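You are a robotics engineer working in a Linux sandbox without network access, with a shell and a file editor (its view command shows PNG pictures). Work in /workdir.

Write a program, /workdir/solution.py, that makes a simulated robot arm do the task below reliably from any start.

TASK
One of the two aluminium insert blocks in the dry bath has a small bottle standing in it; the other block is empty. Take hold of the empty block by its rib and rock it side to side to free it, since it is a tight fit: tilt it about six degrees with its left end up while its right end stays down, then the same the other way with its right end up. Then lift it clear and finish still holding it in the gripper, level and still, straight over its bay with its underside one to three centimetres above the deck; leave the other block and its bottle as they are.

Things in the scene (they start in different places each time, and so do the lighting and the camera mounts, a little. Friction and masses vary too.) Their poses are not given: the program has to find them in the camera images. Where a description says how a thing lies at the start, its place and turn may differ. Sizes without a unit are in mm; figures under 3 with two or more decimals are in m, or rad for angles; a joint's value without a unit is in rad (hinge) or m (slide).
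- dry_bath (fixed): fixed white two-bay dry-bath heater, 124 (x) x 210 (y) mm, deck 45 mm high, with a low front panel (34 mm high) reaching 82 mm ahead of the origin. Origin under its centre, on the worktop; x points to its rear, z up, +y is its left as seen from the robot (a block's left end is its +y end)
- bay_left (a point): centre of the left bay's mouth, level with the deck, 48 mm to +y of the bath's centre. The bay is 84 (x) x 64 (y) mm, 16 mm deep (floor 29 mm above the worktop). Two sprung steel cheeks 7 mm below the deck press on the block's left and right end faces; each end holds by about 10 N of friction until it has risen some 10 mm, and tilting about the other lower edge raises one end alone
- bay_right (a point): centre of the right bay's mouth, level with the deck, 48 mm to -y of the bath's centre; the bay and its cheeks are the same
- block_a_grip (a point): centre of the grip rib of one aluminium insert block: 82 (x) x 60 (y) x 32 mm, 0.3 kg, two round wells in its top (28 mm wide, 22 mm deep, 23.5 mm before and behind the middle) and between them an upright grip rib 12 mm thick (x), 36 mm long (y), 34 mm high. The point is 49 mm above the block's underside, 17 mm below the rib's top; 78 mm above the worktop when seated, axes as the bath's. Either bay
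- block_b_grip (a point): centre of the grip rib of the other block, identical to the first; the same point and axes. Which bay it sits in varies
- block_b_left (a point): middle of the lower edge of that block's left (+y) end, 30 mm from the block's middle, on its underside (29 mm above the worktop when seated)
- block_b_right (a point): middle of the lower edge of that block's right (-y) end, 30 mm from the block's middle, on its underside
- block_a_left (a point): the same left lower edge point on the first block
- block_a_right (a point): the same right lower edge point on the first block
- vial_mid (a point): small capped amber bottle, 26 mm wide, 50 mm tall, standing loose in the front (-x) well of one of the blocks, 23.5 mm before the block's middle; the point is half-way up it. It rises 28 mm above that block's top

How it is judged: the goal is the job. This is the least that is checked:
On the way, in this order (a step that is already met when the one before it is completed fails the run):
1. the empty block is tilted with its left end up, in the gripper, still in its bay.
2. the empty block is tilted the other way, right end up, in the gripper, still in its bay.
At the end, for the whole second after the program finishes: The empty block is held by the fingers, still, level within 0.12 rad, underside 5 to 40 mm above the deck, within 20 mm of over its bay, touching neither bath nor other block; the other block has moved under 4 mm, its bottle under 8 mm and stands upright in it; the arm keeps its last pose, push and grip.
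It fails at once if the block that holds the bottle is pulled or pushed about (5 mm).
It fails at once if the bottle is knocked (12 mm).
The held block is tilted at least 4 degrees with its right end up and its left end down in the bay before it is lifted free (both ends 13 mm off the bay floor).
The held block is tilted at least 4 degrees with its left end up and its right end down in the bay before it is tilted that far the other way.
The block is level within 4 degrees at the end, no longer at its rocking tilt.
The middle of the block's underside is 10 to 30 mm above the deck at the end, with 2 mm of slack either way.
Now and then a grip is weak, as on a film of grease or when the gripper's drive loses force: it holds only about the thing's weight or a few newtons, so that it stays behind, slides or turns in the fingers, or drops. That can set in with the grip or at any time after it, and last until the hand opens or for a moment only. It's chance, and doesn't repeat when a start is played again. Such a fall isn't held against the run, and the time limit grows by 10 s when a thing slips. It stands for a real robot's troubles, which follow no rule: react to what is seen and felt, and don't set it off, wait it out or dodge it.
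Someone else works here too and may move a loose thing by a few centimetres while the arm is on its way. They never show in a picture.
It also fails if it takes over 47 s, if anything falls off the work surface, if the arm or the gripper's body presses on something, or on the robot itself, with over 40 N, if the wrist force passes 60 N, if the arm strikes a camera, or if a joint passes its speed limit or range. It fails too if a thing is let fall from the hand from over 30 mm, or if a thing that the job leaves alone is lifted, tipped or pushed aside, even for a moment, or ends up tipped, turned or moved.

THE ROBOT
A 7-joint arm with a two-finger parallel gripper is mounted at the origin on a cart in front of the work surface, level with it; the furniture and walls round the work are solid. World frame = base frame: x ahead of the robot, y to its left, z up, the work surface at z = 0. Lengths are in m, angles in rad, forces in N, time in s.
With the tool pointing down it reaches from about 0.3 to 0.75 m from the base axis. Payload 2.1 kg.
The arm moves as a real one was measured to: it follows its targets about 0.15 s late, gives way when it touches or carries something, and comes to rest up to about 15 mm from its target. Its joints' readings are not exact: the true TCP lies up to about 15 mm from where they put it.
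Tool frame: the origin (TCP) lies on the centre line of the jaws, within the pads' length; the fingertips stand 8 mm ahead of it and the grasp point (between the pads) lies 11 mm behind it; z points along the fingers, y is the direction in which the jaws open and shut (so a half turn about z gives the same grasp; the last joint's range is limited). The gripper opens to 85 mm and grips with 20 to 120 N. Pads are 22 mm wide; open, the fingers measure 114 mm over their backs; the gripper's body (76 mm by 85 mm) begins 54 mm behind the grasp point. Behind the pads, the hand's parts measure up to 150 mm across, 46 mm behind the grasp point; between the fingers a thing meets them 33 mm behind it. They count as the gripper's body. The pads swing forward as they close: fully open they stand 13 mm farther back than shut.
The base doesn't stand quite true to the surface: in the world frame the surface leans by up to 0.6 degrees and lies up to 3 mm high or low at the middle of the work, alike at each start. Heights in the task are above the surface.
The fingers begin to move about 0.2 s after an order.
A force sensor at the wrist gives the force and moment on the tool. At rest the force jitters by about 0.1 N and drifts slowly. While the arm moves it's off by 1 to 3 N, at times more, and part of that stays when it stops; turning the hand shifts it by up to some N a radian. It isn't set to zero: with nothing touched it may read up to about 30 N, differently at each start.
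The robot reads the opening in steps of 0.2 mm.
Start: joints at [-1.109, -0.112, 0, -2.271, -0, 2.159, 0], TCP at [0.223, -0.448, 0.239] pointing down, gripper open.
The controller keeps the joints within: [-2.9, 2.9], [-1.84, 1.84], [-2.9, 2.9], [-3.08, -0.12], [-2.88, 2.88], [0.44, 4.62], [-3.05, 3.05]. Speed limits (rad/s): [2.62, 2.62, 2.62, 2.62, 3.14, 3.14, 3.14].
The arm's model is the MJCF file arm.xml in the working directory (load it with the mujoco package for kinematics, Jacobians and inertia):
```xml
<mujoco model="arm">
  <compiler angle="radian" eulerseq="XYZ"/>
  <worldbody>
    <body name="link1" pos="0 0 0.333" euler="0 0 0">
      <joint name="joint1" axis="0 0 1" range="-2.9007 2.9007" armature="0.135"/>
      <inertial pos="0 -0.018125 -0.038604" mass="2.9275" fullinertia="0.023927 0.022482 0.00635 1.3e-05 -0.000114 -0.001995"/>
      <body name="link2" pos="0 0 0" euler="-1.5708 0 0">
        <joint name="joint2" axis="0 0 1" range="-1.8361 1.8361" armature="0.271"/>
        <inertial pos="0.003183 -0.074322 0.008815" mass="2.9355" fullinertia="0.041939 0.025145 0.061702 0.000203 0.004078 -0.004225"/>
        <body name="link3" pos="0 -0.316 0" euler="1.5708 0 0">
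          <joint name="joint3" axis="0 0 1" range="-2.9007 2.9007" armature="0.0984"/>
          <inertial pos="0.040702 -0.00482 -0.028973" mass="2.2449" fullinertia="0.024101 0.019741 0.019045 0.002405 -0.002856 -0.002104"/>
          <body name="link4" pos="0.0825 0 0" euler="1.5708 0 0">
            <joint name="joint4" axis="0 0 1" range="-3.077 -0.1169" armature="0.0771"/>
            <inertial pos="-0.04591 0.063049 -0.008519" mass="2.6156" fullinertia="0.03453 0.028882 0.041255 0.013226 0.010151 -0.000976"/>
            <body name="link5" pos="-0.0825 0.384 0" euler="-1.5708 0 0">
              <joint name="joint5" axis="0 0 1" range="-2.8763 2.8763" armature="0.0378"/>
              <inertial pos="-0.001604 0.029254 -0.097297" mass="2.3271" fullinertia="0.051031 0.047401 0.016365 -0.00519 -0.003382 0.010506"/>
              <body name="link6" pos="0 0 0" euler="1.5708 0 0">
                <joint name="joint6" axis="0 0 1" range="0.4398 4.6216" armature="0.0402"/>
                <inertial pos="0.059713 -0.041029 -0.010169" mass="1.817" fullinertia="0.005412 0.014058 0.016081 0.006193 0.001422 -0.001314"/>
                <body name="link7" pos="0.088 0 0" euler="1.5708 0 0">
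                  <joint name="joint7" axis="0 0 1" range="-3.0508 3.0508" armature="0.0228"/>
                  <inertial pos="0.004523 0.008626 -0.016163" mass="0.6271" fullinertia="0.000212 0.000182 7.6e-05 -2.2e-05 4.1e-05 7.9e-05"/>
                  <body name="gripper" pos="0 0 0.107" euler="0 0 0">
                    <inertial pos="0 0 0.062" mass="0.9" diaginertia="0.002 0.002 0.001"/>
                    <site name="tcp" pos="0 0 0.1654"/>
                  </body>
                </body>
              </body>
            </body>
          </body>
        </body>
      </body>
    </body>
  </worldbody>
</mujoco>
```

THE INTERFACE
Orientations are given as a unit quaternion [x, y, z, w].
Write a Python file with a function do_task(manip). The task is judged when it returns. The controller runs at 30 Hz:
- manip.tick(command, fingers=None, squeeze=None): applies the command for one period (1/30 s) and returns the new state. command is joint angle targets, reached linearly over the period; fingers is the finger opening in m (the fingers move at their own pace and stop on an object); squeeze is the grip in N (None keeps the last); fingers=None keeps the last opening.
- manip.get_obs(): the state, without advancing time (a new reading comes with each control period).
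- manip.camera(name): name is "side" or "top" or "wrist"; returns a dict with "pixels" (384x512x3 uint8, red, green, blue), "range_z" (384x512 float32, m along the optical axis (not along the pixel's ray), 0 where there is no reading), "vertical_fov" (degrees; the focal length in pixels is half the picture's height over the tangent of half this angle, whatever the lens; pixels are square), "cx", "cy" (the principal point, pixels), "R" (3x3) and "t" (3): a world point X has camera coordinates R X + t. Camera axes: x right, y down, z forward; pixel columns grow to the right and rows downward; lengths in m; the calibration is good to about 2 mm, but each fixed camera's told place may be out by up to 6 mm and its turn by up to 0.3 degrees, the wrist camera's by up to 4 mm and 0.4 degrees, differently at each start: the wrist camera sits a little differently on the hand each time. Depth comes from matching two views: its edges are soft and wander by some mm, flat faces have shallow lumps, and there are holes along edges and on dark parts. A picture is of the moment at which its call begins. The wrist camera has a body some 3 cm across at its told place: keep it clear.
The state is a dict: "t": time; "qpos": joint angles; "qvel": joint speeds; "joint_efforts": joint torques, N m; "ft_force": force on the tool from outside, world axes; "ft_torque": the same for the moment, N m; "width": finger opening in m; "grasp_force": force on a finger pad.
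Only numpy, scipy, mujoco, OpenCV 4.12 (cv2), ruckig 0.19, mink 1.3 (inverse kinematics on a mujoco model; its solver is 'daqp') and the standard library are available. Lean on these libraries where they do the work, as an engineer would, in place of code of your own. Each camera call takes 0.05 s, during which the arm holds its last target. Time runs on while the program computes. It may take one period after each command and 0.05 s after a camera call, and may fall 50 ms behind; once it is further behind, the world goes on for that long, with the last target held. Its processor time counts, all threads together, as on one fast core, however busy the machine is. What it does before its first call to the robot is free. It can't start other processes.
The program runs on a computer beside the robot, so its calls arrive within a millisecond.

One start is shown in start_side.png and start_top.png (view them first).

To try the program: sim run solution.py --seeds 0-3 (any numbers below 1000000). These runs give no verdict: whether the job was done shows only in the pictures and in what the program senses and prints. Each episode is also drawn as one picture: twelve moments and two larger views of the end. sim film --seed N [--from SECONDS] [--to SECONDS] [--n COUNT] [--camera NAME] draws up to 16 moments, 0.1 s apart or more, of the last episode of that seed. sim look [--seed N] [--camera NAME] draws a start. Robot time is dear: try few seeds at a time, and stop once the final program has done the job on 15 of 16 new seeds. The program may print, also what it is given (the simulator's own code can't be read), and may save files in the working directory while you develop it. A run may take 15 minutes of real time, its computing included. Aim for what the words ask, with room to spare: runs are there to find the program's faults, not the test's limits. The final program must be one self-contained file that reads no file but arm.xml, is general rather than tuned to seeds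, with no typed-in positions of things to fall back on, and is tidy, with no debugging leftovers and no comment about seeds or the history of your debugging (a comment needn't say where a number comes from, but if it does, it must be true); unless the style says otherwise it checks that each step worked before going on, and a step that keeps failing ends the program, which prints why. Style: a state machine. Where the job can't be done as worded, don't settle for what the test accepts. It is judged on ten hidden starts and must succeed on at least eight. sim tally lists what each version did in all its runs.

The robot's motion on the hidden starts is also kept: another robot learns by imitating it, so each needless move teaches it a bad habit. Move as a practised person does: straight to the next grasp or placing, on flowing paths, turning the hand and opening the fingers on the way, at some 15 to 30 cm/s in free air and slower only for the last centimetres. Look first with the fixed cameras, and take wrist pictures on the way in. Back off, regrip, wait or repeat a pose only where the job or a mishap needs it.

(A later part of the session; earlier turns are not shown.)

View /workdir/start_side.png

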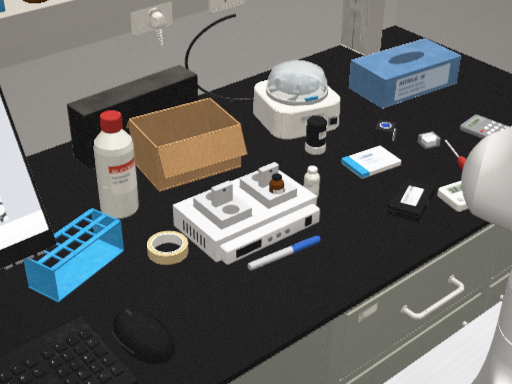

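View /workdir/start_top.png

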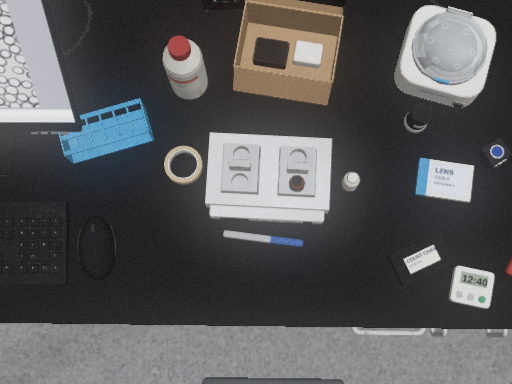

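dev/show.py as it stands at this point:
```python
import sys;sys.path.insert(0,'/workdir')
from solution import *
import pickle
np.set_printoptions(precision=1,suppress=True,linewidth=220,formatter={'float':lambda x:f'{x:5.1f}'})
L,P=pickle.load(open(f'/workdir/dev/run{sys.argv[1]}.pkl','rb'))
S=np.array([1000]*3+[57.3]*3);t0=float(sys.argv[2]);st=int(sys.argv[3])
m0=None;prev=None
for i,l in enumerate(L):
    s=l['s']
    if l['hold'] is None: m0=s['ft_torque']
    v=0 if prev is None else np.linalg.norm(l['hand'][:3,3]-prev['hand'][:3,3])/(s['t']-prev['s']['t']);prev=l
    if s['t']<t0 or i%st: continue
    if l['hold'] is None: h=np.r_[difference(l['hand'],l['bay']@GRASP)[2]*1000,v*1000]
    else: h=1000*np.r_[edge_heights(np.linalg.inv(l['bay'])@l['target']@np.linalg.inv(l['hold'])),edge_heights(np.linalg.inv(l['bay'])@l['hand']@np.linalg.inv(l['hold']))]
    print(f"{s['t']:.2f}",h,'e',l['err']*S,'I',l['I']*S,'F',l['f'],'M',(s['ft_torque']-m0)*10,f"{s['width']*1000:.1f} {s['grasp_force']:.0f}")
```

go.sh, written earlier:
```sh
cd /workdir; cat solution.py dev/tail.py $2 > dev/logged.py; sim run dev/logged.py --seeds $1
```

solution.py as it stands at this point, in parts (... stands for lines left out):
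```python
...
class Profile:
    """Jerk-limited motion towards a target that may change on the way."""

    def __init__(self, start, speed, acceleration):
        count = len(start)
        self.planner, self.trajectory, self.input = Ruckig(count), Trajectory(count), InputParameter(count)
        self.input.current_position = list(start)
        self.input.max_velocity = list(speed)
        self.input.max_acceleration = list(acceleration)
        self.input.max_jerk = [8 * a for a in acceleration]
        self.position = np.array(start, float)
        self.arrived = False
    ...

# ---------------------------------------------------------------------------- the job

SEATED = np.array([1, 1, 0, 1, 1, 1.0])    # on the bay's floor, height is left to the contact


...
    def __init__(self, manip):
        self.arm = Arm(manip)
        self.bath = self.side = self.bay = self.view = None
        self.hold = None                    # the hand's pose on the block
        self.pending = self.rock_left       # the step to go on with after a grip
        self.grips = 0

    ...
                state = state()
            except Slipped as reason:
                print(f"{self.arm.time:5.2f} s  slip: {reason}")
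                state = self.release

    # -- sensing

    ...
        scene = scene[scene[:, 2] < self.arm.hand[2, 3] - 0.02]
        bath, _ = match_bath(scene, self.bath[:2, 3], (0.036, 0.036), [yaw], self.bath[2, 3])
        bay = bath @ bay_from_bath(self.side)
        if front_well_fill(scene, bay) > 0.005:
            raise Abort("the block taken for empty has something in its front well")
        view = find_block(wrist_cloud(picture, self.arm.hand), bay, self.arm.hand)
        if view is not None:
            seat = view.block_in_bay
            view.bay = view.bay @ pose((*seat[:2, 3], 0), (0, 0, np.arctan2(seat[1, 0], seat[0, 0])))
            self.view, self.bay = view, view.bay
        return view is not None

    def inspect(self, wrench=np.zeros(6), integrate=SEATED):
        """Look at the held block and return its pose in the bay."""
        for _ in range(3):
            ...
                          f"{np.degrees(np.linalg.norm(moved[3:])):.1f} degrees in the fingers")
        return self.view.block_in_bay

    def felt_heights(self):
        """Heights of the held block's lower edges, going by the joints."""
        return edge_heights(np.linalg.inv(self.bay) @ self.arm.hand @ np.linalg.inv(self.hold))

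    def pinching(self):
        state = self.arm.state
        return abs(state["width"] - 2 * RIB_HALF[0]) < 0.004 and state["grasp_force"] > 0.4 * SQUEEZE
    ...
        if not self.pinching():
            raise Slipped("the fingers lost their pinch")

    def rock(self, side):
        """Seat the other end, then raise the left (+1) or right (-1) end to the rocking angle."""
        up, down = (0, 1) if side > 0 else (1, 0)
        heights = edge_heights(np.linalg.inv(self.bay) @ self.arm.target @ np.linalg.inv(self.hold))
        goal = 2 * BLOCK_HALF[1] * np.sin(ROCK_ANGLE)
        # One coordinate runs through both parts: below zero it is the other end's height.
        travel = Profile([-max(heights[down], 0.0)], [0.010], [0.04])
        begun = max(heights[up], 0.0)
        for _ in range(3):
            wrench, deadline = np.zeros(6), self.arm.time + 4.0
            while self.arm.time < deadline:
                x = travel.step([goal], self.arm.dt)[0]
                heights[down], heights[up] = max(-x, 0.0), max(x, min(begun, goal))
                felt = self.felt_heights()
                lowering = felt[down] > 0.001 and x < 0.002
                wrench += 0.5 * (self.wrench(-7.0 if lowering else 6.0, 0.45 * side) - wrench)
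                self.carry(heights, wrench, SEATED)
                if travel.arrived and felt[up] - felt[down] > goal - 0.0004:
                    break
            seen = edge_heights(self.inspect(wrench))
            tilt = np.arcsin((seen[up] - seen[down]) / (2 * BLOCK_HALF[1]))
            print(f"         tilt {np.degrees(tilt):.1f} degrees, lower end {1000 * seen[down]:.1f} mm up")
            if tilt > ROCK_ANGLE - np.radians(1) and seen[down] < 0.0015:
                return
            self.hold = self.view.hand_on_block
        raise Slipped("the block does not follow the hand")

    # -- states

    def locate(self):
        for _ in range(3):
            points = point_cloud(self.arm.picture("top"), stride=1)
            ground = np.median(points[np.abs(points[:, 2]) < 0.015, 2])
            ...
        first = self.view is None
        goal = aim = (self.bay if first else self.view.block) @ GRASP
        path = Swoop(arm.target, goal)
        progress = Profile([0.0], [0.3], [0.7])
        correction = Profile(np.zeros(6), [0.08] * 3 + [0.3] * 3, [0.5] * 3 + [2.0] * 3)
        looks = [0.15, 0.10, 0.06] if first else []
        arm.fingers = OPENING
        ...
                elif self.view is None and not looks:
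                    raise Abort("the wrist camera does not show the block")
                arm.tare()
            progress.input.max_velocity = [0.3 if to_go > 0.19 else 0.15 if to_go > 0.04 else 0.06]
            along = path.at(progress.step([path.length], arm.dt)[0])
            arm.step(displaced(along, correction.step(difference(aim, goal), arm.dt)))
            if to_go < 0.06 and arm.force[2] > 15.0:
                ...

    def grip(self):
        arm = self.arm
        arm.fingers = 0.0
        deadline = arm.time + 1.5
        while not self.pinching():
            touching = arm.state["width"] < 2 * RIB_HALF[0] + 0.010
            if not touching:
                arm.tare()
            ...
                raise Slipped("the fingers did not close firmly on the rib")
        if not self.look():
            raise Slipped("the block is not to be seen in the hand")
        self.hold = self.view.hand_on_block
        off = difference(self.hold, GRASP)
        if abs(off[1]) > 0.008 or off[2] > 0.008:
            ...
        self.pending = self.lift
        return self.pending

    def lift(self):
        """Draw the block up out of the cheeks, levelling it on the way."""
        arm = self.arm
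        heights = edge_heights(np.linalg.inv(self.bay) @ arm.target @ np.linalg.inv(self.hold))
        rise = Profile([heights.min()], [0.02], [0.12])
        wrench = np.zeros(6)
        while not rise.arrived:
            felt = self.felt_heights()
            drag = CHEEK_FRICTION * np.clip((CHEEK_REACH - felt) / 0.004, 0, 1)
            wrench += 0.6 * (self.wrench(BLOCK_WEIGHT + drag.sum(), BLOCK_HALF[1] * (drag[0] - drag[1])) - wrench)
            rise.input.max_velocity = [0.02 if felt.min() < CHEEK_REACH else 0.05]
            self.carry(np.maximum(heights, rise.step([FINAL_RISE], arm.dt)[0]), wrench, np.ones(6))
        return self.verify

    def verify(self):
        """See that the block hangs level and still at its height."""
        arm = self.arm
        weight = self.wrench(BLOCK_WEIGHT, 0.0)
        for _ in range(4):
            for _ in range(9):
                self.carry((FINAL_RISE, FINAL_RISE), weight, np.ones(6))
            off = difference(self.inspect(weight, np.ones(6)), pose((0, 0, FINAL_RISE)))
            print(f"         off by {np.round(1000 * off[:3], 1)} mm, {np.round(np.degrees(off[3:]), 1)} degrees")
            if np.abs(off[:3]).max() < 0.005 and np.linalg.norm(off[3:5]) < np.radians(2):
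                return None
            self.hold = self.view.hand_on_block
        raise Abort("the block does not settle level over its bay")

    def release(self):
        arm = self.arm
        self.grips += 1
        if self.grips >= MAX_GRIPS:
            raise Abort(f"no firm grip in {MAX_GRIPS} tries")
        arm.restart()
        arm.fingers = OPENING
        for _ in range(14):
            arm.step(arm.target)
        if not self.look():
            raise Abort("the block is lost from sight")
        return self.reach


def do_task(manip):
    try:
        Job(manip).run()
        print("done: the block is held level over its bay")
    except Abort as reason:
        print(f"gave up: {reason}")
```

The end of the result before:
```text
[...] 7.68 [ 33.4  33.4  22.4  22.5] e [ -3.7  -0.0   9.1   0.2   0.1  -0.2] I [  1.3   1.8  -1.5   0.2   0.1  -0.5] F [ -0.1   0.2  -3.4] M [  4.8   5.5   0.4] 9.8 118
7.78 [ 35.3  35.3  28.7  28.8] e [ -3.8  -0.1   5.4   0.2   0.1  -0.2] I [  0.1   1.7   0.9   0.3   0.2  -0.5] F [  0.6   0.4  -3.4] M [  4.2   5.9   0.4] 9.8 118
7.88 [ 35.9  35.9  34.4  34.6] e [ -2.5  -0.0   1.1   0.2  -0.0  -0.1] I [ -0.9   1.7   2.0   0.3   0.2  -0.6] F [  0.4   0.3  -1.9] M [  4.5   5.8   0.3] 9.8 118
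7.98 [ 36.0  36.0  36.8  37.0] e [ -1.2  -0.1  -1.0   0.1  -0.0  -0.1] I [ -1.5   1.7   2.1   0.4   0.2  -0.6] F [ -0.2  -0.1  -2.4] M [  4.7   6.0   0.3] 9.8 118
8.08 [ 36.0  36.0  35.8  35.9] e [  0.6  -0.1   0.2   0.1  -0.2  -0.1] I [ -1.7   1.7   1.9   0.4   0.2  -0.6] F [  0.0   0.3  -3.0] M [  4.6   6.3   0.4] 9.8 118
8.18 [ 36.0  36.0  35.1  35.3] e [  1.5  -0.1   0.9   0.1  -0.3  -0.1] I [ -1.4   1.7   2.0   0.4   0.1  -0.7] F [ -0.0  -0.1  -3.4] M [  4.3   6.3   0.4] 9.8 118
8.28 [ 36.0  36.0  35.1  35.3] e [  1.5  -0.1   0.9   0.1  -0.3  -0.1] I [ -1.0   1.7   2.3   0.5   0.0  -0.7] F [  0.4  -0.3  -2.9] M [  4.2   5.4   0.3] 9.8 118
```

View /workdir/pics/film_10_0.png

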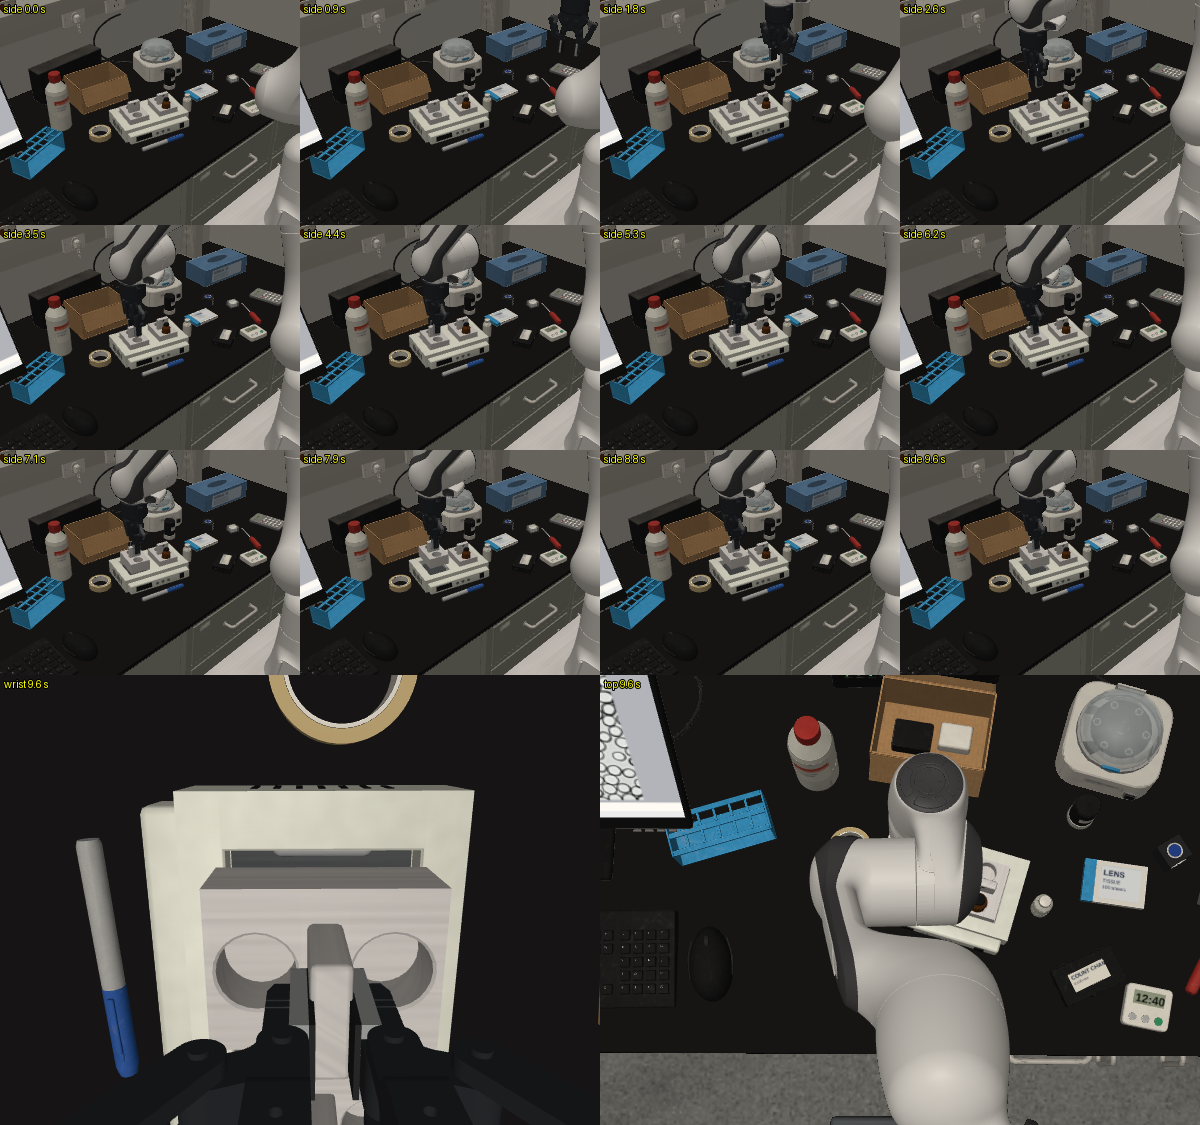

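```bash
cd /workdir; cat > dev/ed.py <<'E'
s=open('solution.py').read()
def rep(a,b):
    global s
    assert s.count(a)==1,a
    s=s.replace(a,b)
def between(a,b,new):
    global s
    i=s.index(a);j=s.index(b,i);s=s[:i]+new+s[j:]
rep('''    def __init__(self, start, speed, acceleration):''','''    def __init__(self, start, speed, acceleration, braking=None):''')
rep('''        self.input.max_jerk''','''        self.input.min_acceleration = [-a for a in braking or acceleration]
        self.input.max_jerk''')
rep('progress = Profile([0.0], [0.3], [0.7])','progress = Profile([0.0], [0.3], [0.7], braking=[0.16])')
rep('[0.08] * 3 + [0.3] * 3, [0.5] * 3 + [2.0] * 3','[0.04] * 3 + [0.15] * 3, [0.25] * 3 + [1.0] * 3')
rep('''            progress.input.max_velocity = [0.3 if to_go > 0.19 else 0.15 if to_go > 0.04 else 0.06]
''','')
rep('''        if front_well_fill(scene, bay) > 0.005:
            raise Abort("the block taken for empty has something in its front well")
        view = find_block(wrist_cloud(picture, self.arm.hand), bay, self.arm.hand)
        if view is not None:
''','''        view = find_block(wrist_cloud(picture, self.arm.hand), bay, self.arm.hand)
        if view is not None:
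            if front_well_fill(scene, view.block) > 0:
                raise Abort("the block taken for empty has something in its front well")
''')
between('    def inspect(','    def felt_heights','''    def inspect(self, wrench, integrate):
        """Look at the held block, see that it has not slipped, and return its pose in the bay."""
        for _ in range(3):
            if self.look():
                break
            self.arm.step(self.arm.target, wrench, integrate)
        else:
            raise Slipped("the block is not to be seen in the hand")
        self.check_hold(self.gripped, 0.004, np.radians(3))
        return self.view.block_in_bay

    def check_hold(self, earlier, shift, turn):
        moved = difference(self.view.hand_on_block, earlier)
        shifted, turned = np.linalg.norm(moved[:3]), np.linalg.norm(moved[3:])
        if shifted > shift or turned > turn:
            raise Slipped(f"the block moved {1000 * shifted:.1f} mm and "
                          f"{np.degrees(turned):.1f} degrees in the fingers")

''')
between('    def felt_heights','    def pinching','''    def heights_at(self, hand):
        """Heights of the held block's lower edges for a pose of the hand."""
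        return edge_heights(np.linalg.inv(self.bay) @ hand @ np.linalg.inv(self.hold))

''')
rep('''        self.hold = None                    # the hand's pose on the block
''','''        self.gripped = self.hold = None     # the hand's pose on the block: as gripped, and now
''')
between('    def rock(self','    # -- states','''    def rock(self, side):
        """Seat the other end, then raise the left (+1) or right (-1) end to the rocking angle."""
        arm = self.arm
        up, down = (0, 1) if side > 0 else (1, 0)
        goal = 2 * BLOCK_HALF[1] * np.sin(ROCK_ANGLE)
        for _ in range(3):
            heights = np.maximum(self.heights_at(arm.target), 0.0)
            begun = min(heights[up], goal)
            # One coordinate runs through both parts: below zero it is the other end's height.
            travel = Profile([-heights[down] if heights[down] > 0.001 else begun], [0.010], [0.04])
            wrench, deadline = np.zeros(6), arm.time + 3.5
            while arm.time < deadline:
                x = travel.step([goal], arm.dt)[0]
                heights[down], heights[up] = max(-x, 0.0), max(x, begun)
                felt = self.heights_at(arm.hand)
                # Pressing while an end goes down, and pulling less than one cheek holds while an
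                # end goes up, keeps the other end on the floor.
                lowering = felt[down] > 0.001 and x < 0.002
                wrench += 0.5 * (self.wrench(-7.0 if lowering else 5.0, 0.35 * side) - wrench)
                self.carry(heights, wrench, SEATED)
                if travel.arrived and felt[up] - felt[down] > goal - 0.0004:
                    break
            seen = edge_heights(self.inspect(wrench, SEATED))
            tilt = np.arcsin((seen[up] - seen[down]) / (2 * BLOCK_HALF[1]))
            print(f"         tilt {np.degrees(tilt):.1f} degrees, lower end {1000 * seen[down]:.1f} mm up")
            if tilt > ROCK_ANGLE - np.radians(1) and seen[down] < 0.0015:
                return
            self.hold = self.view.hand_on_block
        raise Slipped("the block does not follow the hand")

''')
rep('''        self.hold = self.view.hand_on_block
        off =''','''        self.gripped = self.hold = self.view.hand_on_block
        off =''')
rep('''        arm.fingers = 0.0
        deadline = arm.time + 1.5
        while not self.pinching():
''','''        deadline = arm.time + 1.6
        while not self.pinching():
            arm.fingers = closing(arm.fingers)
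''')
rep('''SEATED = np''','''def closing(opening):
    """The next finger order: fast through the air, slow where the pads meet the rib, then shut."""
    if opening < 2 * RIB_HALF[0]:
        return 0.0
    return opening - PERIOD * (0.15 if opening > 2 * RIB_HALF[0] + 0.010 else 0.05)


SEATED = np''')
between('    def lift(self','def do_task','''    def lift(self):
        """Draw the block up out of the cheeks, levelling it on the way."""
        arm = self.arm
        start = self.heights_at(arm.target)
        rise = Profile([start.min()], [0.04], [0.12])
        deadline, checked = arm.time + 4.0, False
        while not (rise.arrived and checked):
            share = (rise.step([FINAL_RISE], arm.dt)[0] - start.min()) / (FINAL_RISE - start.min())
            lowest = self.heights_at(arm.hand).min()
            # The arm's spring builds up most of the pull, so that it fades as the block comes free.
            wrench = self.wrench(BLOCK_WEIGHT + (5.0 if lowest < CHEEK_REACH / 2 else 0.0), 0.0)
            integrate = FREE if rise.arrived else SEATED
            self.carry(start + share * (FINAL_RISE - start), wrench, integrate)
            if lowest > CHEEK_REACH and not checked:
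                self.inspect(wrench, integrate)
                checked = True
            if arm.time > deadline:
                raise Slipped("the block does not come out of its bay")
        return self.verify

    def verify(self):
        """See that the block hangs level at its height, and stays put in the fingers."""
        weight = self.wrench(BLOCK_WEIGHT, 0.0)
        self.inspect(weight, FREE)
        for _ in range(4):
            self.hold = self.view.hand_on_block
            for _ in range(12):
                self.carry((FINAL_RISE, FINAL_RISE), weight, FREE)
            off = difference(self.inspect(weight, FREE), pose((0, 0, FINAL_RISE)))
            self.check_hold(self.hold, 0.0015, np.radians(1.5))
            print(f"         off by {np.round(1000 * off[:3], 1)} mm, {np.round(np.degrees(off[3:]), 1)} degrees")
            if np.abs(off[:3]).max() < 0.005 and np.linalg.norm(off[3:5]) < np.radians(2):
                return None
        raise Abort("the block does not settle level over its bay")

    def set_down(self):
        """If the block still hangs in the fingers above the deck, lower it on to the cheeks."""
        arm = self.arm
        arm.restart()
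        if self.look() and edge_heights(self.view.block_in_bay).min() > BAY_DEPTH + 0.002:
            self.hold = self.view.hand_on_block
            goal = self.bay @ in_bay(CHEEK_REACH, CHEEK_REACH) @ self.hold
            path = Swoop(arm.target, goal)
            progress = Profile([0.0], [0.06], [0.4])
            while not progress.arrived and arm.force[2] < 6.0:
                arm.step(path.at(progress.step([path.length], arm.dt)[0]), self.wrench(BLOCK_WEIGHT, 0.0))
        return self.release

    def release(self):
        """Open the hand and see where the block rests, ready to grip it afresh."""
        arm = self.arm
        self.grips += 1
        if self.grips >= MAX_GRIPS:
            raise Abort(f"no firm grip in {MAX_GRIPS} tries")
        arm.restart()
        arm.fingers = OPENING
        deadline = arm.time + 2.0
        while arm.time < deadline:
            arm.step(arm.target, integrate=np.zeros(6))
            if arm.state["width"] > OPENING - 0.004 and self.look():
                arm.tare()
                return self.reach
        raise Abort("the block is lost from sight")


''')
rep('''                state = self.release
''','''                state = self.set_down
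''')
rep('''SEATED = np.array([1, 1, 0, 1, 1, 1.0])    # on the bay's floor, height is left to the contact''','''# The axes whose error the servo integrates: in the bay, height is left to the contact.
FREE = np.ones(6)
SEATED = np.array([1, 1, 0, 1, 1, 1.0])''')
open('solution.py','w').write(s)
E
python dev/ed.py
cat > dev/cl.py <<'E'
import sys;sys.path.insert(0,'/workdir')
from solution import *
import pickle
d=pickle.load(open('/workdir/dev/cap0.pkl','rb'))
P=np.vstack([point_cloud(d[c],stride=1) for c in('top','side')])
for z in (.1,.15,.2,.25,.3,.35,.4):
    p=P[(P[:,2]>z)&(P[:,2]<z+.05)&(P[:,0]>.3)&(P[:,0]<.85)&(abs(P[:,1])<.5)]
    for c in ((.58,.16),(.58,.24),(.58,-.1)):
        if len(p):
            r=np.linalg.norm(p[:,:2]-c,axis=1);i=np.argsort(r)[min(10,len(r)-1)];print(z,c,p[i].round(3),r[i].round(3),end=' | ')
    print()
E
python dev/cl.py; bash dev/go.sh 6-9;  python dev/show.py 1 1.8 3
```

```text
0.1 (0.58, 0.16) [0.683 0.166 0.115] 0.103 | 0.1 (0.58, 0.24) [0.631 0.334 0.107] 0.107 | 0.1 (0.58, -0.1) [ 0.71  -0.256  0.101] 0.203 | 
0.15 (0.58, 0.16) [0.699 0.164 0.161] 0.119 | 0.15 (0.58, 0.24) [0.656 0.336 0.155] 0.122 | 0.15 (0.58, -0.1) [0.71  0.146 0.152] 0.279 | 
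0.2 (0.58, 0.16) [0.677 0.341 0.203] 0.205 | 0.2 (0.58, 0.24) [0.679 0.339 0.204] 0.14 | 0.2 (0.58, -0.1) [0.681 0.338 0.203] 0.45 | 
0.25 (0.58, 0.16) [0.704 0.339 0.255] 0.217 | 0.25 (0.58, 0.24) [0.704 0.338 0.265] 0.158 | 0.25 (0.58, -0.1) [ 0.805 -0.033  0.299] 0.235 | 
0.3 (0.58, 0.16) [0.782 0.177 0.339] 0.202 | 0.3 (0.58, 0.24) [0.728 0.34  0.302] 0.179 | 0.3 (0.58, -0.1) [ 0.786 -0.041  0.316] 0.214 | 
0.35 (0.58, 0.16) [0.801 0.226 0.376] 0.231 | 0.35 (0.58, 0.24) [0.8   0.232 0.379] 0.22 | 0.35 (0.58, -0.1) [0.815 0.195 0.361] 0.377 | 

seed 6: ran (9.57 s)
  peaks (forces smoothed over 0.04 s; joint_speed as a share of its limit): {'wrist_N': 11.0, 'joint_speed': 0.33}
  printed:
     0.00 s  locate
             the empty block is in the right bay
     0.00 s  reach
       view 1.82 [494.7 -63.9  40.1  -1.1  -1.7  -4. ] blk [-0.   3.5 -0.   0.  -0.1 -0.8] hand [-32.4 -42.9 128.8   1.1   1.9   4.1]
       view 2.07 [494.7 -59.9  40.   -1.   -1.8  -4. ] blk [ 0.2  0.9  0.   0.1  0.1 -0.8] hand [-13.3 -11.8 100.9   0.4   1.5   1.4]
       view 2.32 [494.7 -59.9  39.8  -0.9  -1.8  -4. ] blk [-0.5  1.9 -0.   0.  -0.  -0.7] hand [ 1.8 -4.7 67.6 -0.3  0.4  0.1]
     3.20 s  grip
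       view 3.7 [494.3 -58.   39.5  -0.9  -1.8  -4.7] blk [-0.7  0.9  0.1  0.1  0.1  0.1] hand [-1.6 -1.   0.2 -0.2  0.1  0.1]
     3.70 s  rock_left
       view 4.72 [494.3 -58.   39.4  -1.1  -1.7  -4.7] blk [-0.7  0.1  2.9  5.8 -0.1  0.1] hand [-1.4 -0.9  0.3  0.2 -0.2 -0.1]
             tilt 5.8 degrees, lower end -0.2 mm up
     4.72 s  rock_right
       view 6.37 [494.3 -58.   39.7  -0.7  -1.9  -4.7] blk [ 0.3  1.8  2.8 -5.7  0.   0.2] hand [-1.4 -1.2  0.2 -0.7 -0.1 -0.1]
             tilt 5.7 degrees, lower end -0.1 mm up
     6.37 s  lift
       view 7.02 [494.3 -58.   39.8  -0.9  -1.8  -4.7] blk [ 0.7 -1.6 16.5 -3.9  0.1  0.2] hand [-1.5 -1.1  0.2 -0.1 -0.2 -0.1]
     7.77 s  verify
       view 7.77 [494.3 -58.   39.9  -1.   -1.8  -4.7] blk [ 0.5 -0.8 36.4  0.2 -0.1  0.2] hand [-1.5 -1.   0.3 -0.2 -0.1 -0.1]
       view 8.22 [494.3 -58.   39.8  -1.   -1.8  -4.7] blk [ 0.5 -0.8 36.5 -0.  -0.1  0.1] hand [-1.4 -1.   0.2 -0.1 -0.  -0.1]
             off by [ 0.5 -0.8  0.5] mm, [-0.  -0.1  0.1] degrees
    done: the block is held level over its bay
    log 2
seed 7: ran (9.77 s)
  peaks (forces smoothed over 0.04 s; joint_speed as a share of its limit): {'wrist_N': 11.99, 'joint_speed': 0.28}
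  printed:
     0.00 s  locate
             the empty block is in the right bay
     0.00 s  reach
       view 1.98 [559.  -43.7  39.6  -1.3  -1.8   6. ] blk [ 0.2  2.7 -0.1 -0.1 -0.1  0.1] hand [-42.3 -35.7 127.6   1.5   1.8   1.8]
       view 2.23 [559.  -39.7  39.3  -1.2  -1.9   6. ] blk [-0.3  0.1 -0.   0.   0.   0.5] hand [-14.9 -10.6  97.5   0.7   1.7   0.1]
       view 2.48 [559.  -43.7  39.1  -1.2  -1.9   6. ] blk [-0.6  5.1 -0.1  0.1 -0.   0.4] hand [ 0.8 -4.5 65.9 -0.2  0.4 -0.1]
     3.37 s  grip
       view 3.87 [557.9 -38.8  38.6  -1.2  -2.    6.4] blk [-0.7  1.2 -0.   0.1  0.   0. ] hand [ 0.7 -1.5  1.1 -0.2  0.1  0.2]
     3.87 s  rock_left
       view 4.88 [557.9 -38.8  38.5  -1.3  -1.9   6.4] blk [-0.7  0.6  3.   5.9 -0.1  0. ] hand [ 0.7 -1.4  1.2  0.1 -0.   0. ]
             tilt 5.9 degrees, lower end -0.1 mm up
     4.88 s  rock_right
       view 6.57 [557.9 -38.8  39.   -1.1  -2.1   6.4] blk [ 0.3  1.4  2.8 -5.6  0.2  0.1] hand [ 0.8 -1.6  1.2 -0.8  0.1 -0. ]
             tilt 5.6 degrees, lower end -0.1 mm up
     6.57 s  lift
       view 7.25 [557.9 -38.8  39.   -1.1  -2.    6.4] blk [ 1.1 -1.7 16.1 -3.8 -0.3  0.4] hand [ 0.7 -1.5  1.1 -0.1 -0.1 -0.2]
     7.97 s  verify
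       view 7.97 [557.9 -38.8  38.9  -1.1  -2.    6.4] blk [ 0.9 -0.6 35.3 -0.1 -0.3  0.4] hand [ 0.7 -1.6  1.1 -0.   0.1 -0.2]
       view 8.42 [557.9 -38.8  39.   -1.2  -1.9   6.4] blk [-0.  -0.5 35.   0.1 -0.2  0.1] hand [ 0.8 -1.5  1.1 -0.1  0.1 -0.1]
             off by [-0.  -0.5 -1. ] mm, [ 0.1 -0.2  0.1] degrees
    done: the block is held level over its bay
    log 1
seed 8: ran (9.9 s)
  peaks (forces smoothed over 0.04 s; joint_speed as a share of its limit): {'wrist_N': 12.75, 'joint_speed': 0.26}
  printed:
     0.00 s  locate
             the empty block is in the right bay
     0.00 s  reach
       view 2.12 [594.3  -3.3  39.7  -1.1  -2.   10. ] blk [ 0.4  1.5 -0.   0.1  0.  -0.8] hand [-50.  -40.1 128.5   1.3   1.8   2.4]
       view 2.37 [594.3  -3.3  39.3  -1.1  -2.   10. ] blk [ 0.1  3.2  0.   0.   0.  -0.7] hand [-18.1 -14.7 102.9   0.7   1.7   1. ]
       view 2.65 [594.3   0.7  39.   -1.   -2.1  10. ] blk [-1.5  0.4 -0.   0.1  0.  -0.7] hand [ 2.2 -4.3 63.7 -0.2  0.3  0.4]
     3.50 s  grip
       view 4.0 [592.8   0.8  38.7  -1.   -2.1   9.3] blk [-1.   0.9 -0.   0.1  0.  -0. ] hand [ 1.1 -1.2  0.9 -0.1  0.1  0.2]
     4.00 s  rock_left
       view 5.02 [592.8   0.8  38.5  -1.1  -2.    9.3] blk [-0.6  0.4  3.   5.9 -0.1 -0.2] hand [ 1.  -1.1  1.   0.2  0.   0.4]
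             tilt 5.9 degrees, lower end -0.1 mm up
     5.02 s  rock_right
       view 6.7 [592.8   0.8  39.2  -0.8  -2.2   9.3] blk [ 0.4  1.1  2.9 -5.6  0.3 -0. ] hand [ 1.1 -1.3  1.  -0.7  0.1  0.2]
             tilt 5.6 degrees, lower end -0.1 mm up
     6.70 s  lift
       view 7.38 [592.8   0.8  39.3  -1.   -2.2   9.3] blk [ 0.9 -1.1 14.5 -3.4 -0.1  0.1] hand [ 1.1 -1.2  1.  -0.2 -0.1  0.2]
     8.10 s  verify
       view 8.1 [592.8   0.8  39.   -1.   -2.1   9.3] blk [ 1.5 -0.8 35.7  0.  -0.5  0.1] hand [ 1.1 -1.2  0.9 -0.1  0.1  0.1]
       view 8.55 [592.8   0.8  39.1  -1.1  -2.1   9.3] blk [-0.1 -0.7 35.3  0.1 -0.1 -0.1] hand [ 1.  -1.2  0.9  0.   0.1  0.3]
             off by [-0.1 -0.7 -0.7] mm, [ 0.1 -0.1 -0.1] degrees
    done: the block is held level over its bay
    log 3
seed 9: ran (9.8 s)
  peaks (forces smoothed over 0.04 s; joint_speed as a share of its limit): {'wrist_N': 10.93, 'joint_speed': 0.26}
  printed:
     0.00 s  locate
             the empty block is in the right bay
     0.00 s  reach
       view 2.05 [602.3 -51.3  40.   -1.   -1.8  10. ] blk [-2.5  0.6  0.   0.2  0.  -1. ] hand [-44.7 -28.3 127.3   0.9   1.5   2.5]
       view 2.3 [602.3 -55.3  39.7  -0.9  -1.9  10. ] blk [-2.   5.7  0.1  0.1 -0.  -0.7] hand [-13.5  -6.7 100.4   0.4   1.5   0.9]
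       view 2.55 [598.3 -51.3  39.5  -0.9  -1.9  10. ] blk [ 0.8  1.9  0.   0.1 -0.  -0.9] hand [ 0.9 -6.2 64.  -0.2  0.2  0.3]
     3.43 s  grip
       view 3.93 [598.8 -49.3  39.3  -0.8  -1.9   9.1] blk [-0.8  0.5  0.1  0.1  0.2  0.2] hand [-2.  -0.8  0.8 -0.2  0.1 -0.2]
     3.93 s  rock_left
       view 4.95 [598.8 -49.3  39.1  -1.   -1.8   9.1] blk [-0.9  0.2  3.   6.1  0.  -0.1] hand [-1.9 -0.7  0.8 -0.1 -0.  -0.1]
             tilt 6.1 degrees, lower end -0.1 mm up
     4.95 s  rock_right
       view 6.6 [598.8 -49.3  39.6  -0.6  -2.1   9.1] blk [ 0.3  0.7  3.1 -5.8  0.3  0. ] hand [-1.9 -0.9  0.8 -0.7  0.1 -0.3]
             tilt 5.8 degrees, lower end 0.0 mm up
     6.60 s  lift
       view 7.25 [598.8 -49.3  39.7  -0.7  -2.    9.1] blk [ 0.7 -1.6 15.7 -3.8 -0.1  0.1] hand [-1.9 -0.8  0.8 -0.3 -0.2 -0.2]
     8.00 s  verify
       view 8.0 [598.8 -49.3  39.5  -0.9  -1.9   9.1] blk [ 0.6 -0.7 36.   0.1 -0.2 -0.2] hand [-1.9 -0.9  0.8 -0.2  0.1  0. ]
       view 8.45 [598.8 -49.3  39.5  -0.9  -1.9   9.1] blk [ 0.5 -0.8 36.1  0.  -0.3 -0.2] hand [-1.9 -0.8  0.8 -0.1  0.1 -0. ]
             off by [ 0.5 -0.8  0.1] mm, [ 0.  -0.3 -0.2] degrees
    done: the block is held level over its bay
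    log 4
seed 6 drawn, picture: /workdir/pics/film_14_6.png
seed 7 drawn, picture: /workdir/pics/film_14_7.png
seed 8 drawn, picture: /workdir/pics/film_14_8.png
seed 9 drawn, picture: /workdir/pics/film_14_9.png
4 run
1.88 [145.5 236.5] e [ -0.2   0.3  -0.5   0.0  -0.0   0.1] I [  0.3  -0.8   2.4  -0.3  -0.5  -0.0] F [  0.5  -0.4  -0.7] M [  0.0   0.0   0.0] 37.9 0
1.98 [138.4 227.1] e [  0.1   0.4  -0.7   0.0  -0.0   0.1] I [  0.3  -0.7   2.2  -0.3  -0.5   0.0] F [  2.1  -0.6  -0.5] M [  0.0   0.0   0.0] 37.9 0
2.13 [110.7 183.7] e [  0.8   0.2  -0.9  -0.1  -0.2   0.1] I [  0.3  -0.7   2.0  -0.3  -0.5   0.1] F [ -0.5  -0.6   0.6] M [  0.0   0.0   0.0] 37.9 0
2.23 [ 97.0 181.3] e [  0.7   1.6  -0.4   0.1  -0.2   0.0] I [  0.6  -0.5   1.7  -0.4  -0.6   0.1] F [ -1.7  -0.2   0.9] M [  0.0   0.0   0.0] 37.9 0
2.38 [ 76.6 132.0] e [  0.6   1.0   1.4   0.4  -0.1  -0.0] I [  0.7  -0.1   1.9  -0.3  -0.6   0.1] F [  0.7   0.5  -0.2] M [  0.0   0.0   0.0] 37.9 0
2.48 [ 65.6 117.5] e [ -0.1   0.9   0.0   0.3  -0.0  -0.0] I [  0.8   0.2   2.2  -0.1  -0.6   0.1] F [  1.5   0.4   1.1] M [  0.0   0.0   0.0] 37.9 0
2.63 [ 47.1 122.5] e [  0.6   1.3  -0.6   0.2  -0.0   0.0] I [  0.8   0.5   2.1  -0.1  -0.6   0.1] F [ -0.7  -1.2   0.1] M [  0.0   0.0   0.0] 37.9 0
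2.73 [ 35.2 119.6] e [  1.0   1.2  -0.3   0.2   0.0  -0.1] I [  1.0   0.9   1.9   0.0  -0.6   0.1] F [  0.5  -1.1  -0.5] M [  0.0   0.0   0.0] 37.9 0
2.83 [ 24.3 102.7] e [  1.0   0.6   0.8   0.1   0.1  -0.2] I [  1.3   1.2   1.9   0.0  -0.6   0.0] F [ -1.3  -0.7  -0.7] M [  0.0   0.0   0.0] 37.9 0
2.93 [ 15.6  80.0] e [  0.3   0.6   1.3   0.1   0.0  -0.2] I [  1.6   1.4   2.2   0.1  -0.6  -0.0] F [ -1.2  -1.0  -0.7] M [  0.0   0.0   0.0] 37.9 0
3.03 [  9.2  56.0] e [ -0.1   0.5   1.2   0.1   0.0  -0.2] I [  1.6   1.5   2.6   0.1  -0.6  -0.1] F [ -1.0  -0.9  -0.5] M [  0.0   0.0   0.0] 37.9 0
3.13 [  5.0  35.8] e [ -0.3   0.4   0.4   0.1   0.0  -0.2] I [  1.5   1.7   2.9   0.1  -0.5  -0.2] F [ -0.6  -1.2  -0.8] M [  0.0   0.0   0.0] 37.9 0
3.23 [  2.4  21.9] e [ -0.4   0.4  -0.4   0.1  -0.0  -0.3] I [  1.4   1.8   2.9   0.1  -0.5  -0.2] F [ -0.8  -1.1  -0.3] M [  0.0   0.0   0.0] 37.9 0
3.33 [  0.8  12.7] e [ -0.3   0.4  -0.6   0.0  -0.0  -0.3] I [  1.3   1.9   2.8   0.2  -0.5  -0.3] F [ -0.6  -0.8  -0.4] M [  0.0   0.0   0.0] 37.9 0
3.43 [  0.5   0.5] e [ -0.2   0.4  -0.5   0.0  -0.1  -0.3] I [  1.3   2.0   2.6   0.2  -0.6  -0.4] F [  0.1   0.1   0.5] M [  0.0   0.0   0.0] 37.9 0
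3.53 [  0.4   0.2] e [ -0.2   0.3  -0.5   0.0  -0.1  -0.3] I [  1.2   2.1   2.4   0.2  -0.6  -0.5] F [ -0.0   0.0   0.1] M [  0.0   0.0   0.0] 37.9 0
3.63 [  0.4   0.3] e [ -0.2   0.3  -0.5   0.0  -0.1  -0.2] I [  1.2   2.2   2.3   0.2  -0.6  -0.5] F [  0.1  -0.0  -0.3] M [  0.0   0.0   0.0] 29.7 0
3.73 [  0.4   0.7] e [ -0.2   0.3  -0.5   0.0  -0.1  -0.2] I [  1.1   2.3   2.2   0.2  -0.6  -0.6] F [ -0.1  -0.2  -0.0] M [  0.0   0.0   0.0] 16.7 0
3.83 [  0.4   5.1] e [  0.0   0.3  -0.5   0.0  -0.1  -0.2] I [  1.1   2.3   2.2   0.2  -0.6  -0.6] F [ -4.4  -0.5   4.3] M [  0.0   0.0   0.0] 11.8 15
3.98 [  0.1  -0.0   0.0  -0.1] e [  0.6  -0.7   0.1  -0.0  -0.0  -0.0] I [  1.1   2.3   2.2   0.2  -0.6  -0.6] F [ -1.3  -0.5   2.5] M [  1.3  -5.0   0.4] 9.6 118
4.08 [  0.5   0.0   0.2   0.0] e [  0.7  -1.2   0.1   0.0   0.0   0.1] I [  1.4   2.0   2.2   0.2  -0.6  -0.6] F [ -3.2  -1.2  -0.3] M [ -2.1  -0.2   1.4] 9.6 118
4.18 [  1.3  -0.0   0.6  -0.1] e [  0.5  -1.2   0.2   0.1   0.1   0.3] I [  1.5   1.6   2.2   0.2  -0.6  -0.5] F [ -4.3  -0.4   0.7] M [  0.2   3.7   1.7] 9.6 118
4.28 [  2.3  -0.0   1.5  -0.1] e [  0.5  -0.9   0.2   0.1   0.2   0.4] I [  1.7   1.2   2.2   0.3  -0.6  -0.4] F [ -2.7  -0.1  -2.2] M [  0.8   0.6   1.4] 9.6 117
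4.38 [  3.3  -0.0   2.7  -0.0] e [  0.6  -0.4   0.1  -0.0   0.2   0.3] I [  1.9   1.0   2.2   0.3  -0.5  -0.3] F [ -1.6  -0.1  -4.3] M [  0.6  -2.4   1.2] 9.6 117
4.48 [  4.3  -0.0   3.7  -0.0] e [  0.7  -0.3   0.1  -0.0   0.3   0.2] I [  2.1   0.9   2.2   0.3  -0.4  -0.2] F [ -1.6  -0.3  -4.8] M [ -1.0  -2.7   1.0] 9.6 117
4.58 [  5.3  -0.0   4.6  -0.1] e [  0.7  -0.2   0.2   0.0   0.2   0.2] I [  2.3   0.8   2.2   0.3  -0.3  -0.2] F [ -2.5  -0.2  -4.3] M [ -1.9  -2.1   1.0] 9.6 117
4.68 [  6.0  -0.0   5.4  -0.2] e [  0.6  -0.1   0.2  -0.0   0.1   0.2] I [  2.5   0.8   2.2   0.3  -0.3  -0.1] F [ -2.0  -0.5  -4.3] M [ -2.5  -1.6   1.0] 9.6 117
4.78 [  6.2  -0.0   5.9  -0.3] e [  0.6   0.0   0.3  -0.1   0.0   0.1] I [  2.7   0.8   2.2   0.3  -0.3  -0.1] F [ -2.4  -1.0  -4.4] M [ -3.9  -1.9   0.9] 9.6 117
4.88 [  6.3  -0.0   6.0  -0.3] e [  0.6  -0.0   0.3  -0.1   0.0   0.1] I [  2.9   0.8   2.2   0.2  -0.3  -0.0] F [ -2.4  -1.2  -4.1] M [ -5.3  -1.8   1.1] 9.6 117
5.03 [  6.3   0.1   6.1  -0.4] e [  0.8   0.0   0.5  -0.1   0.1   0.1] I [  3.0   0.8   2.2   0.2  -0.2  -0.0] F [ -3.1  -1.1   2.1] M [ -2.9   0.4   1.4] 9.6 118
5.13 [  5.8   0.1   5.6  -0.6] e [  0.9   0.2   0.6  -0.1  -0.0   0.0] I [  3.3   0.8   2.2   0.2  -0.2   0.0] F [ -1.1   0.2   5.5] M [  4.2  -6.3   0.4] 9.6 119
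5.23 [  4.9   0.1   4.9  -0.6] e [  0.9  -0.1   0.6  -0.1  -0.3  -0.0] I [  3.6   0.9   2.2   0.1  -0.3   0.0] F [ -0.1  -0.1   5.1] M [  2.6  -9.8   0.1] 9.6 119
5.33 [  3.9   0.1   4.0  -0.6] e [  0.8  -0.4   0.6  -0.0  -0.4  -0.0] I [  3.8   0.8   2.2   0.1  -0.3  -0.0] F [ -2.4   0.2   8.3] M [  3.5  -5.1   0.7] 9.6 119
5.43 [  2.9   0.1   3.1  -0.5] e [  0.7  -0.6   0.6  -0.1  -0.5   0.0] I [  4.1   0.7   2.2   0.1  -0.5  -0.0] F [ -3.0   1.3  10.2] M [  5.6  -2.2   1.0] 9.6 119
5.53 [  1.9   0.1   2.2  -0.4] e [  0.6  -0.9   0.5  -0.1  -0.5   0.0] I [  4.3   0.4   2.2   0.1  -0.6   0.0] F [ -3.6   1.9  10.9] M [  7.3  -1.7   0.9] 9.6 119
5.63 [  0.9   0.1   1.2  -0.4] e [  0.7  -1.1   0.4  -0.1  -0.4  -0.0] I [  4.5   0.2   2.2   0.1  -0.8   0.0] F [ -3.6   1.9  10.7] M [  8.5  -1.2   1.0] 9.6 119
5.73 [ -0.0   0.1   0.3  -0.3] e [  0.8  -1.4   0.3  -0.1  -0.3  -0.0] I [  4.7  -0.2   2.2   0.0  -0.9  -0.0] F [ -3.9   2.5  11.8] M [  9.4  -0.7   1.1] 9.6 119
5.83 [  0.0   1.1   0.3   0.7] e [  0.2  -0.8  -0.2  -0.1  -0.2  -0.0] I [  4.9  -0.6   2.2   0.0  -1.0  -0.0] F [ -3.5   1.8  -0.9] M [ 12.9  -0.3   1.5] 9.6 118
5.93 [ -0.0   2.1   0.3   1.7] e [  0.1  -0.8  -0.2  -0.1  -0.2  -0.0] I [  4.9  -0.8   2.2  -0.0  -1.0  -0.0] F [ -3.7   1.9  -2.3] M [ 12.9   0.5   1.2] 9.6 118
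6.03 [ -0.0   3.1   0.4   2.8] e [ -0.0  -1.1  -0.3  -0.1  -0.2  -0.0] I [  4.9  -1.1   2.2  -0.1  -1.1  -0.0] F [ -3.2   2.0  -1.8] M [ 12.9   0.3   1.1] 9.6 118
6.13 [ -0.0   4.1   0.4   3.8] e [ -0.1  -1.3  -0.3  -0.0  -0.2   0.0] I [  4.9  -1.4   2.2  -0.1  -1.1  -0.0] F [ -3.2   2.6  -2.0] M [ 14.6   0.1   1.1] 9.6 118
6.23 [ -0.0   5.1   0.4   4.8] e [ -0.1  -1.4  -0.3  -0.0  -0.1   0.0] I [  4.9  -1.8   2.2  -0.1  -1.2  -0.0] F [ -3.6   3.4  -1.7] M [ 16.7   0.3   1.0] 9.6 118
6.33 [ -0.0   5.9   0.3   5.8] e [ -0.2  -1.5  -0.3  -0.0  -0.1   0.0] I [  4.8  -2.2   2.2  -0.1  -1.2  -0.0] F [ -3.7   3.7  -1.3] M [ 18.5   1.3   0.8] 9.6 118
6.43 [  0.0   6.2   0.3   6.4] e [ -0.2  -1.6  -0.3   0.0  -0.1   0.1] I [  4.8  -2.7   2.2  -0.1  -1.2  -0.0] F [ -4.1   4.4  -0.5] M [ 20.6   3.4   0.7] 9.6 118
6.53 [ -0.0   6.3   0.3   6.6] e [ -0.3  -1.4  -0.3   0.0  -0.1   0.1] I [  4.7  -3.2   2.2  -0.1  -1.3   0.0] F [ -4.7   5.0  -0.4] M [ 24.0   4.4   0.4] 9.6 118
6.68 [ -0.4   6.1  -0.3   6.2] e [ -0.4  -1.5  -0.2   0.0  -0.2   0.1] I [  4.6  -3.6   2.2  -0.1  -1.3   0.0] F [ -4.6   5.1   0.2] M [ 23.8   4.8   0.5] 9.6 118
6.78 [  0.9   7.1   0.0   6.5] e [ -0.5  -1.7  -0.0   0.1  -0.1   0.1] I [  4.5  -4.1   2.2  -0.1  -1.3   0.1] F [ -2.1   3.2  -6.9] M [ 18.1  -1.3   0.5] 9.6 117
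6.88 [  3.3   9.1   0.5   6.6] e [ -0.5  -1.4   1.2   0.1  -0.1   0.1] I [  4.3  -4.6   2.2  -0.0  -1.4   0.1] F [ -0.7   3.7  -8.9] M [ 20.4  -5.8   1.0] 9.6 117
6.98 [  6.9  12.1   2.1   7.6] e [ -0.9  -0.9   2.6  -0.0   0.0   0.1] I [  4.2  -4.9   2.2  -0.0  -1.4   0.1] F [ -3.1   4.0  -8.5] M [ 20.9   1.2   0.1] 9.6 117
7.08 [ 10.9  15.3   4.5   9.3] e [ -1.2  -0.5   4.0  -0.1   0.2   0.0] I [  3.9  -5.1   2.2  -0.0  -1.4   0.1] F [ -4.5   4.1  -8.5] M [ 20.0   5.9  -0.4] 9.6 117
7.18 [ 14.9  18.6   9.7  13.8] e [ -1.2   0.1   2.8  -0.1   0.3  -0.1] I [  3.5  -5.3   2.2  -0.1  -1.3   0.1] F [ -4.4   0.9  -5.4] M [  7.0   5.4   0.2] 9.6 118
7.33 [ 20.9  23.6  18.6  22.1] e [ -2.6   4.1  -0.4   0.3   0.8  -0.3] I [  3.2  -5.0   2.2  -0.1  -1.2   0.1] F [  0.8   0.2  -2.9] M [  4.2  -9.1   1.8] 9.6 118
7.43 [ 24.9  26.9  21.9  24.8] e [ -3.6   5.6   0.2   0.4   1.2  -0.3] I [  2.3  -3.6   2.2   0.0  -0.9   0.0] F [  0.1  -0.5  -2.8] M [  3.5  -9.1   1.8] 9.6 118
7.53 [ 28.9  30.1  24.3  26.3] e [ -3.3   3.8   1.9   0.2   1.0  -0.2] I [  1.2  -2.0   2.2   0.2  -0.6  -0.0] F [ -0.4  -0.2  -3.3] M [  3.6  -8.7   1.7] 9.6 118
7.63 [ 32.3  33.0  27.8  28.9] e [ -2.6   1.3   2.4   0.1   0.7  -0.2] I [  0.3  -1.1   2.2   0.2  -0.3  -0.1] F [  0.6   0.4  -3.5] M [  3.7  -8.8   1.7] 9.6 118
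7.73 [ 34.7  34.9  32.0  32.5] e [ -2.3  -0.0   1.3   0.0   0.4  -0.2] I [ -0.5  -0.9   2.2   0.2  -0.1  -0.2] F [  0.7   0.3  -3.0] M [  3.6  -9.1   1.7] 9.6 118
7.83 [ 35.8  35.8  34.7  34.9] e [ -1.6  -0.1   0.5  -0.0   0.3  -0.1] I [ -1.1  -0.9   2.2   0.2  -0.0  -0.2] F [  0.2   0.2  -3.2] M [  3.3  -8.8   1.6] 9.6 118
7.93 [ 36.0  36.0  35.2  35.2] e [ -0.9   0.4   0.7  -0.0   0.2  -0.1] I [ -1.5  -0.9   2.2   0.2   0.1  -0.3] F [  0.0  -0.2  -3.5] M [  2.6  -9.1   1.6] 9.6 118
8.08 [ 36.0  36.0  35.2  35.4] e [ -0.8   0.4   0.7   0.1   0.3  -0.3] I [ -1.7  -0.8   2.4   0.2   0.1  -0.3] F [  0.2   0.2  -3.0] M [  3.4  -9.3   1.7] 9.6 118
8.18 [ 36.0  36.0  35.2  35.3] e [ -0.5   0.4   0.7   0.1   0.3  -0.2] I [ -1.9  -0.7   2.6   0.2   0.2  -0.4] F [  0.1  -0.2  -3.7] M [  3.0  -9.1   1.7] 9.6 118
8.28 [ 36.0  36.0  35.1  35.2] e [ -0.3   0.4   0.8   0.1   0.2  -0.2] I [ -2.1  -0.5   2.9   0.3   0.3  -0.5] F [  0.1  -0.3  -3.2] M [  3.1  -9.1   1.6] 9.6 118
8.38 [ 36.0  36.0  35.1  35.2] e [ -0.1   0.4   0.9   0.1   0.2  -0.2] I [ -2.2  -0.4   3.1   0.3   0.4  -0.5] F [  0.3  -0.2  -3.3] M [  3.2  -9.1   1.6] 9.6 118
```

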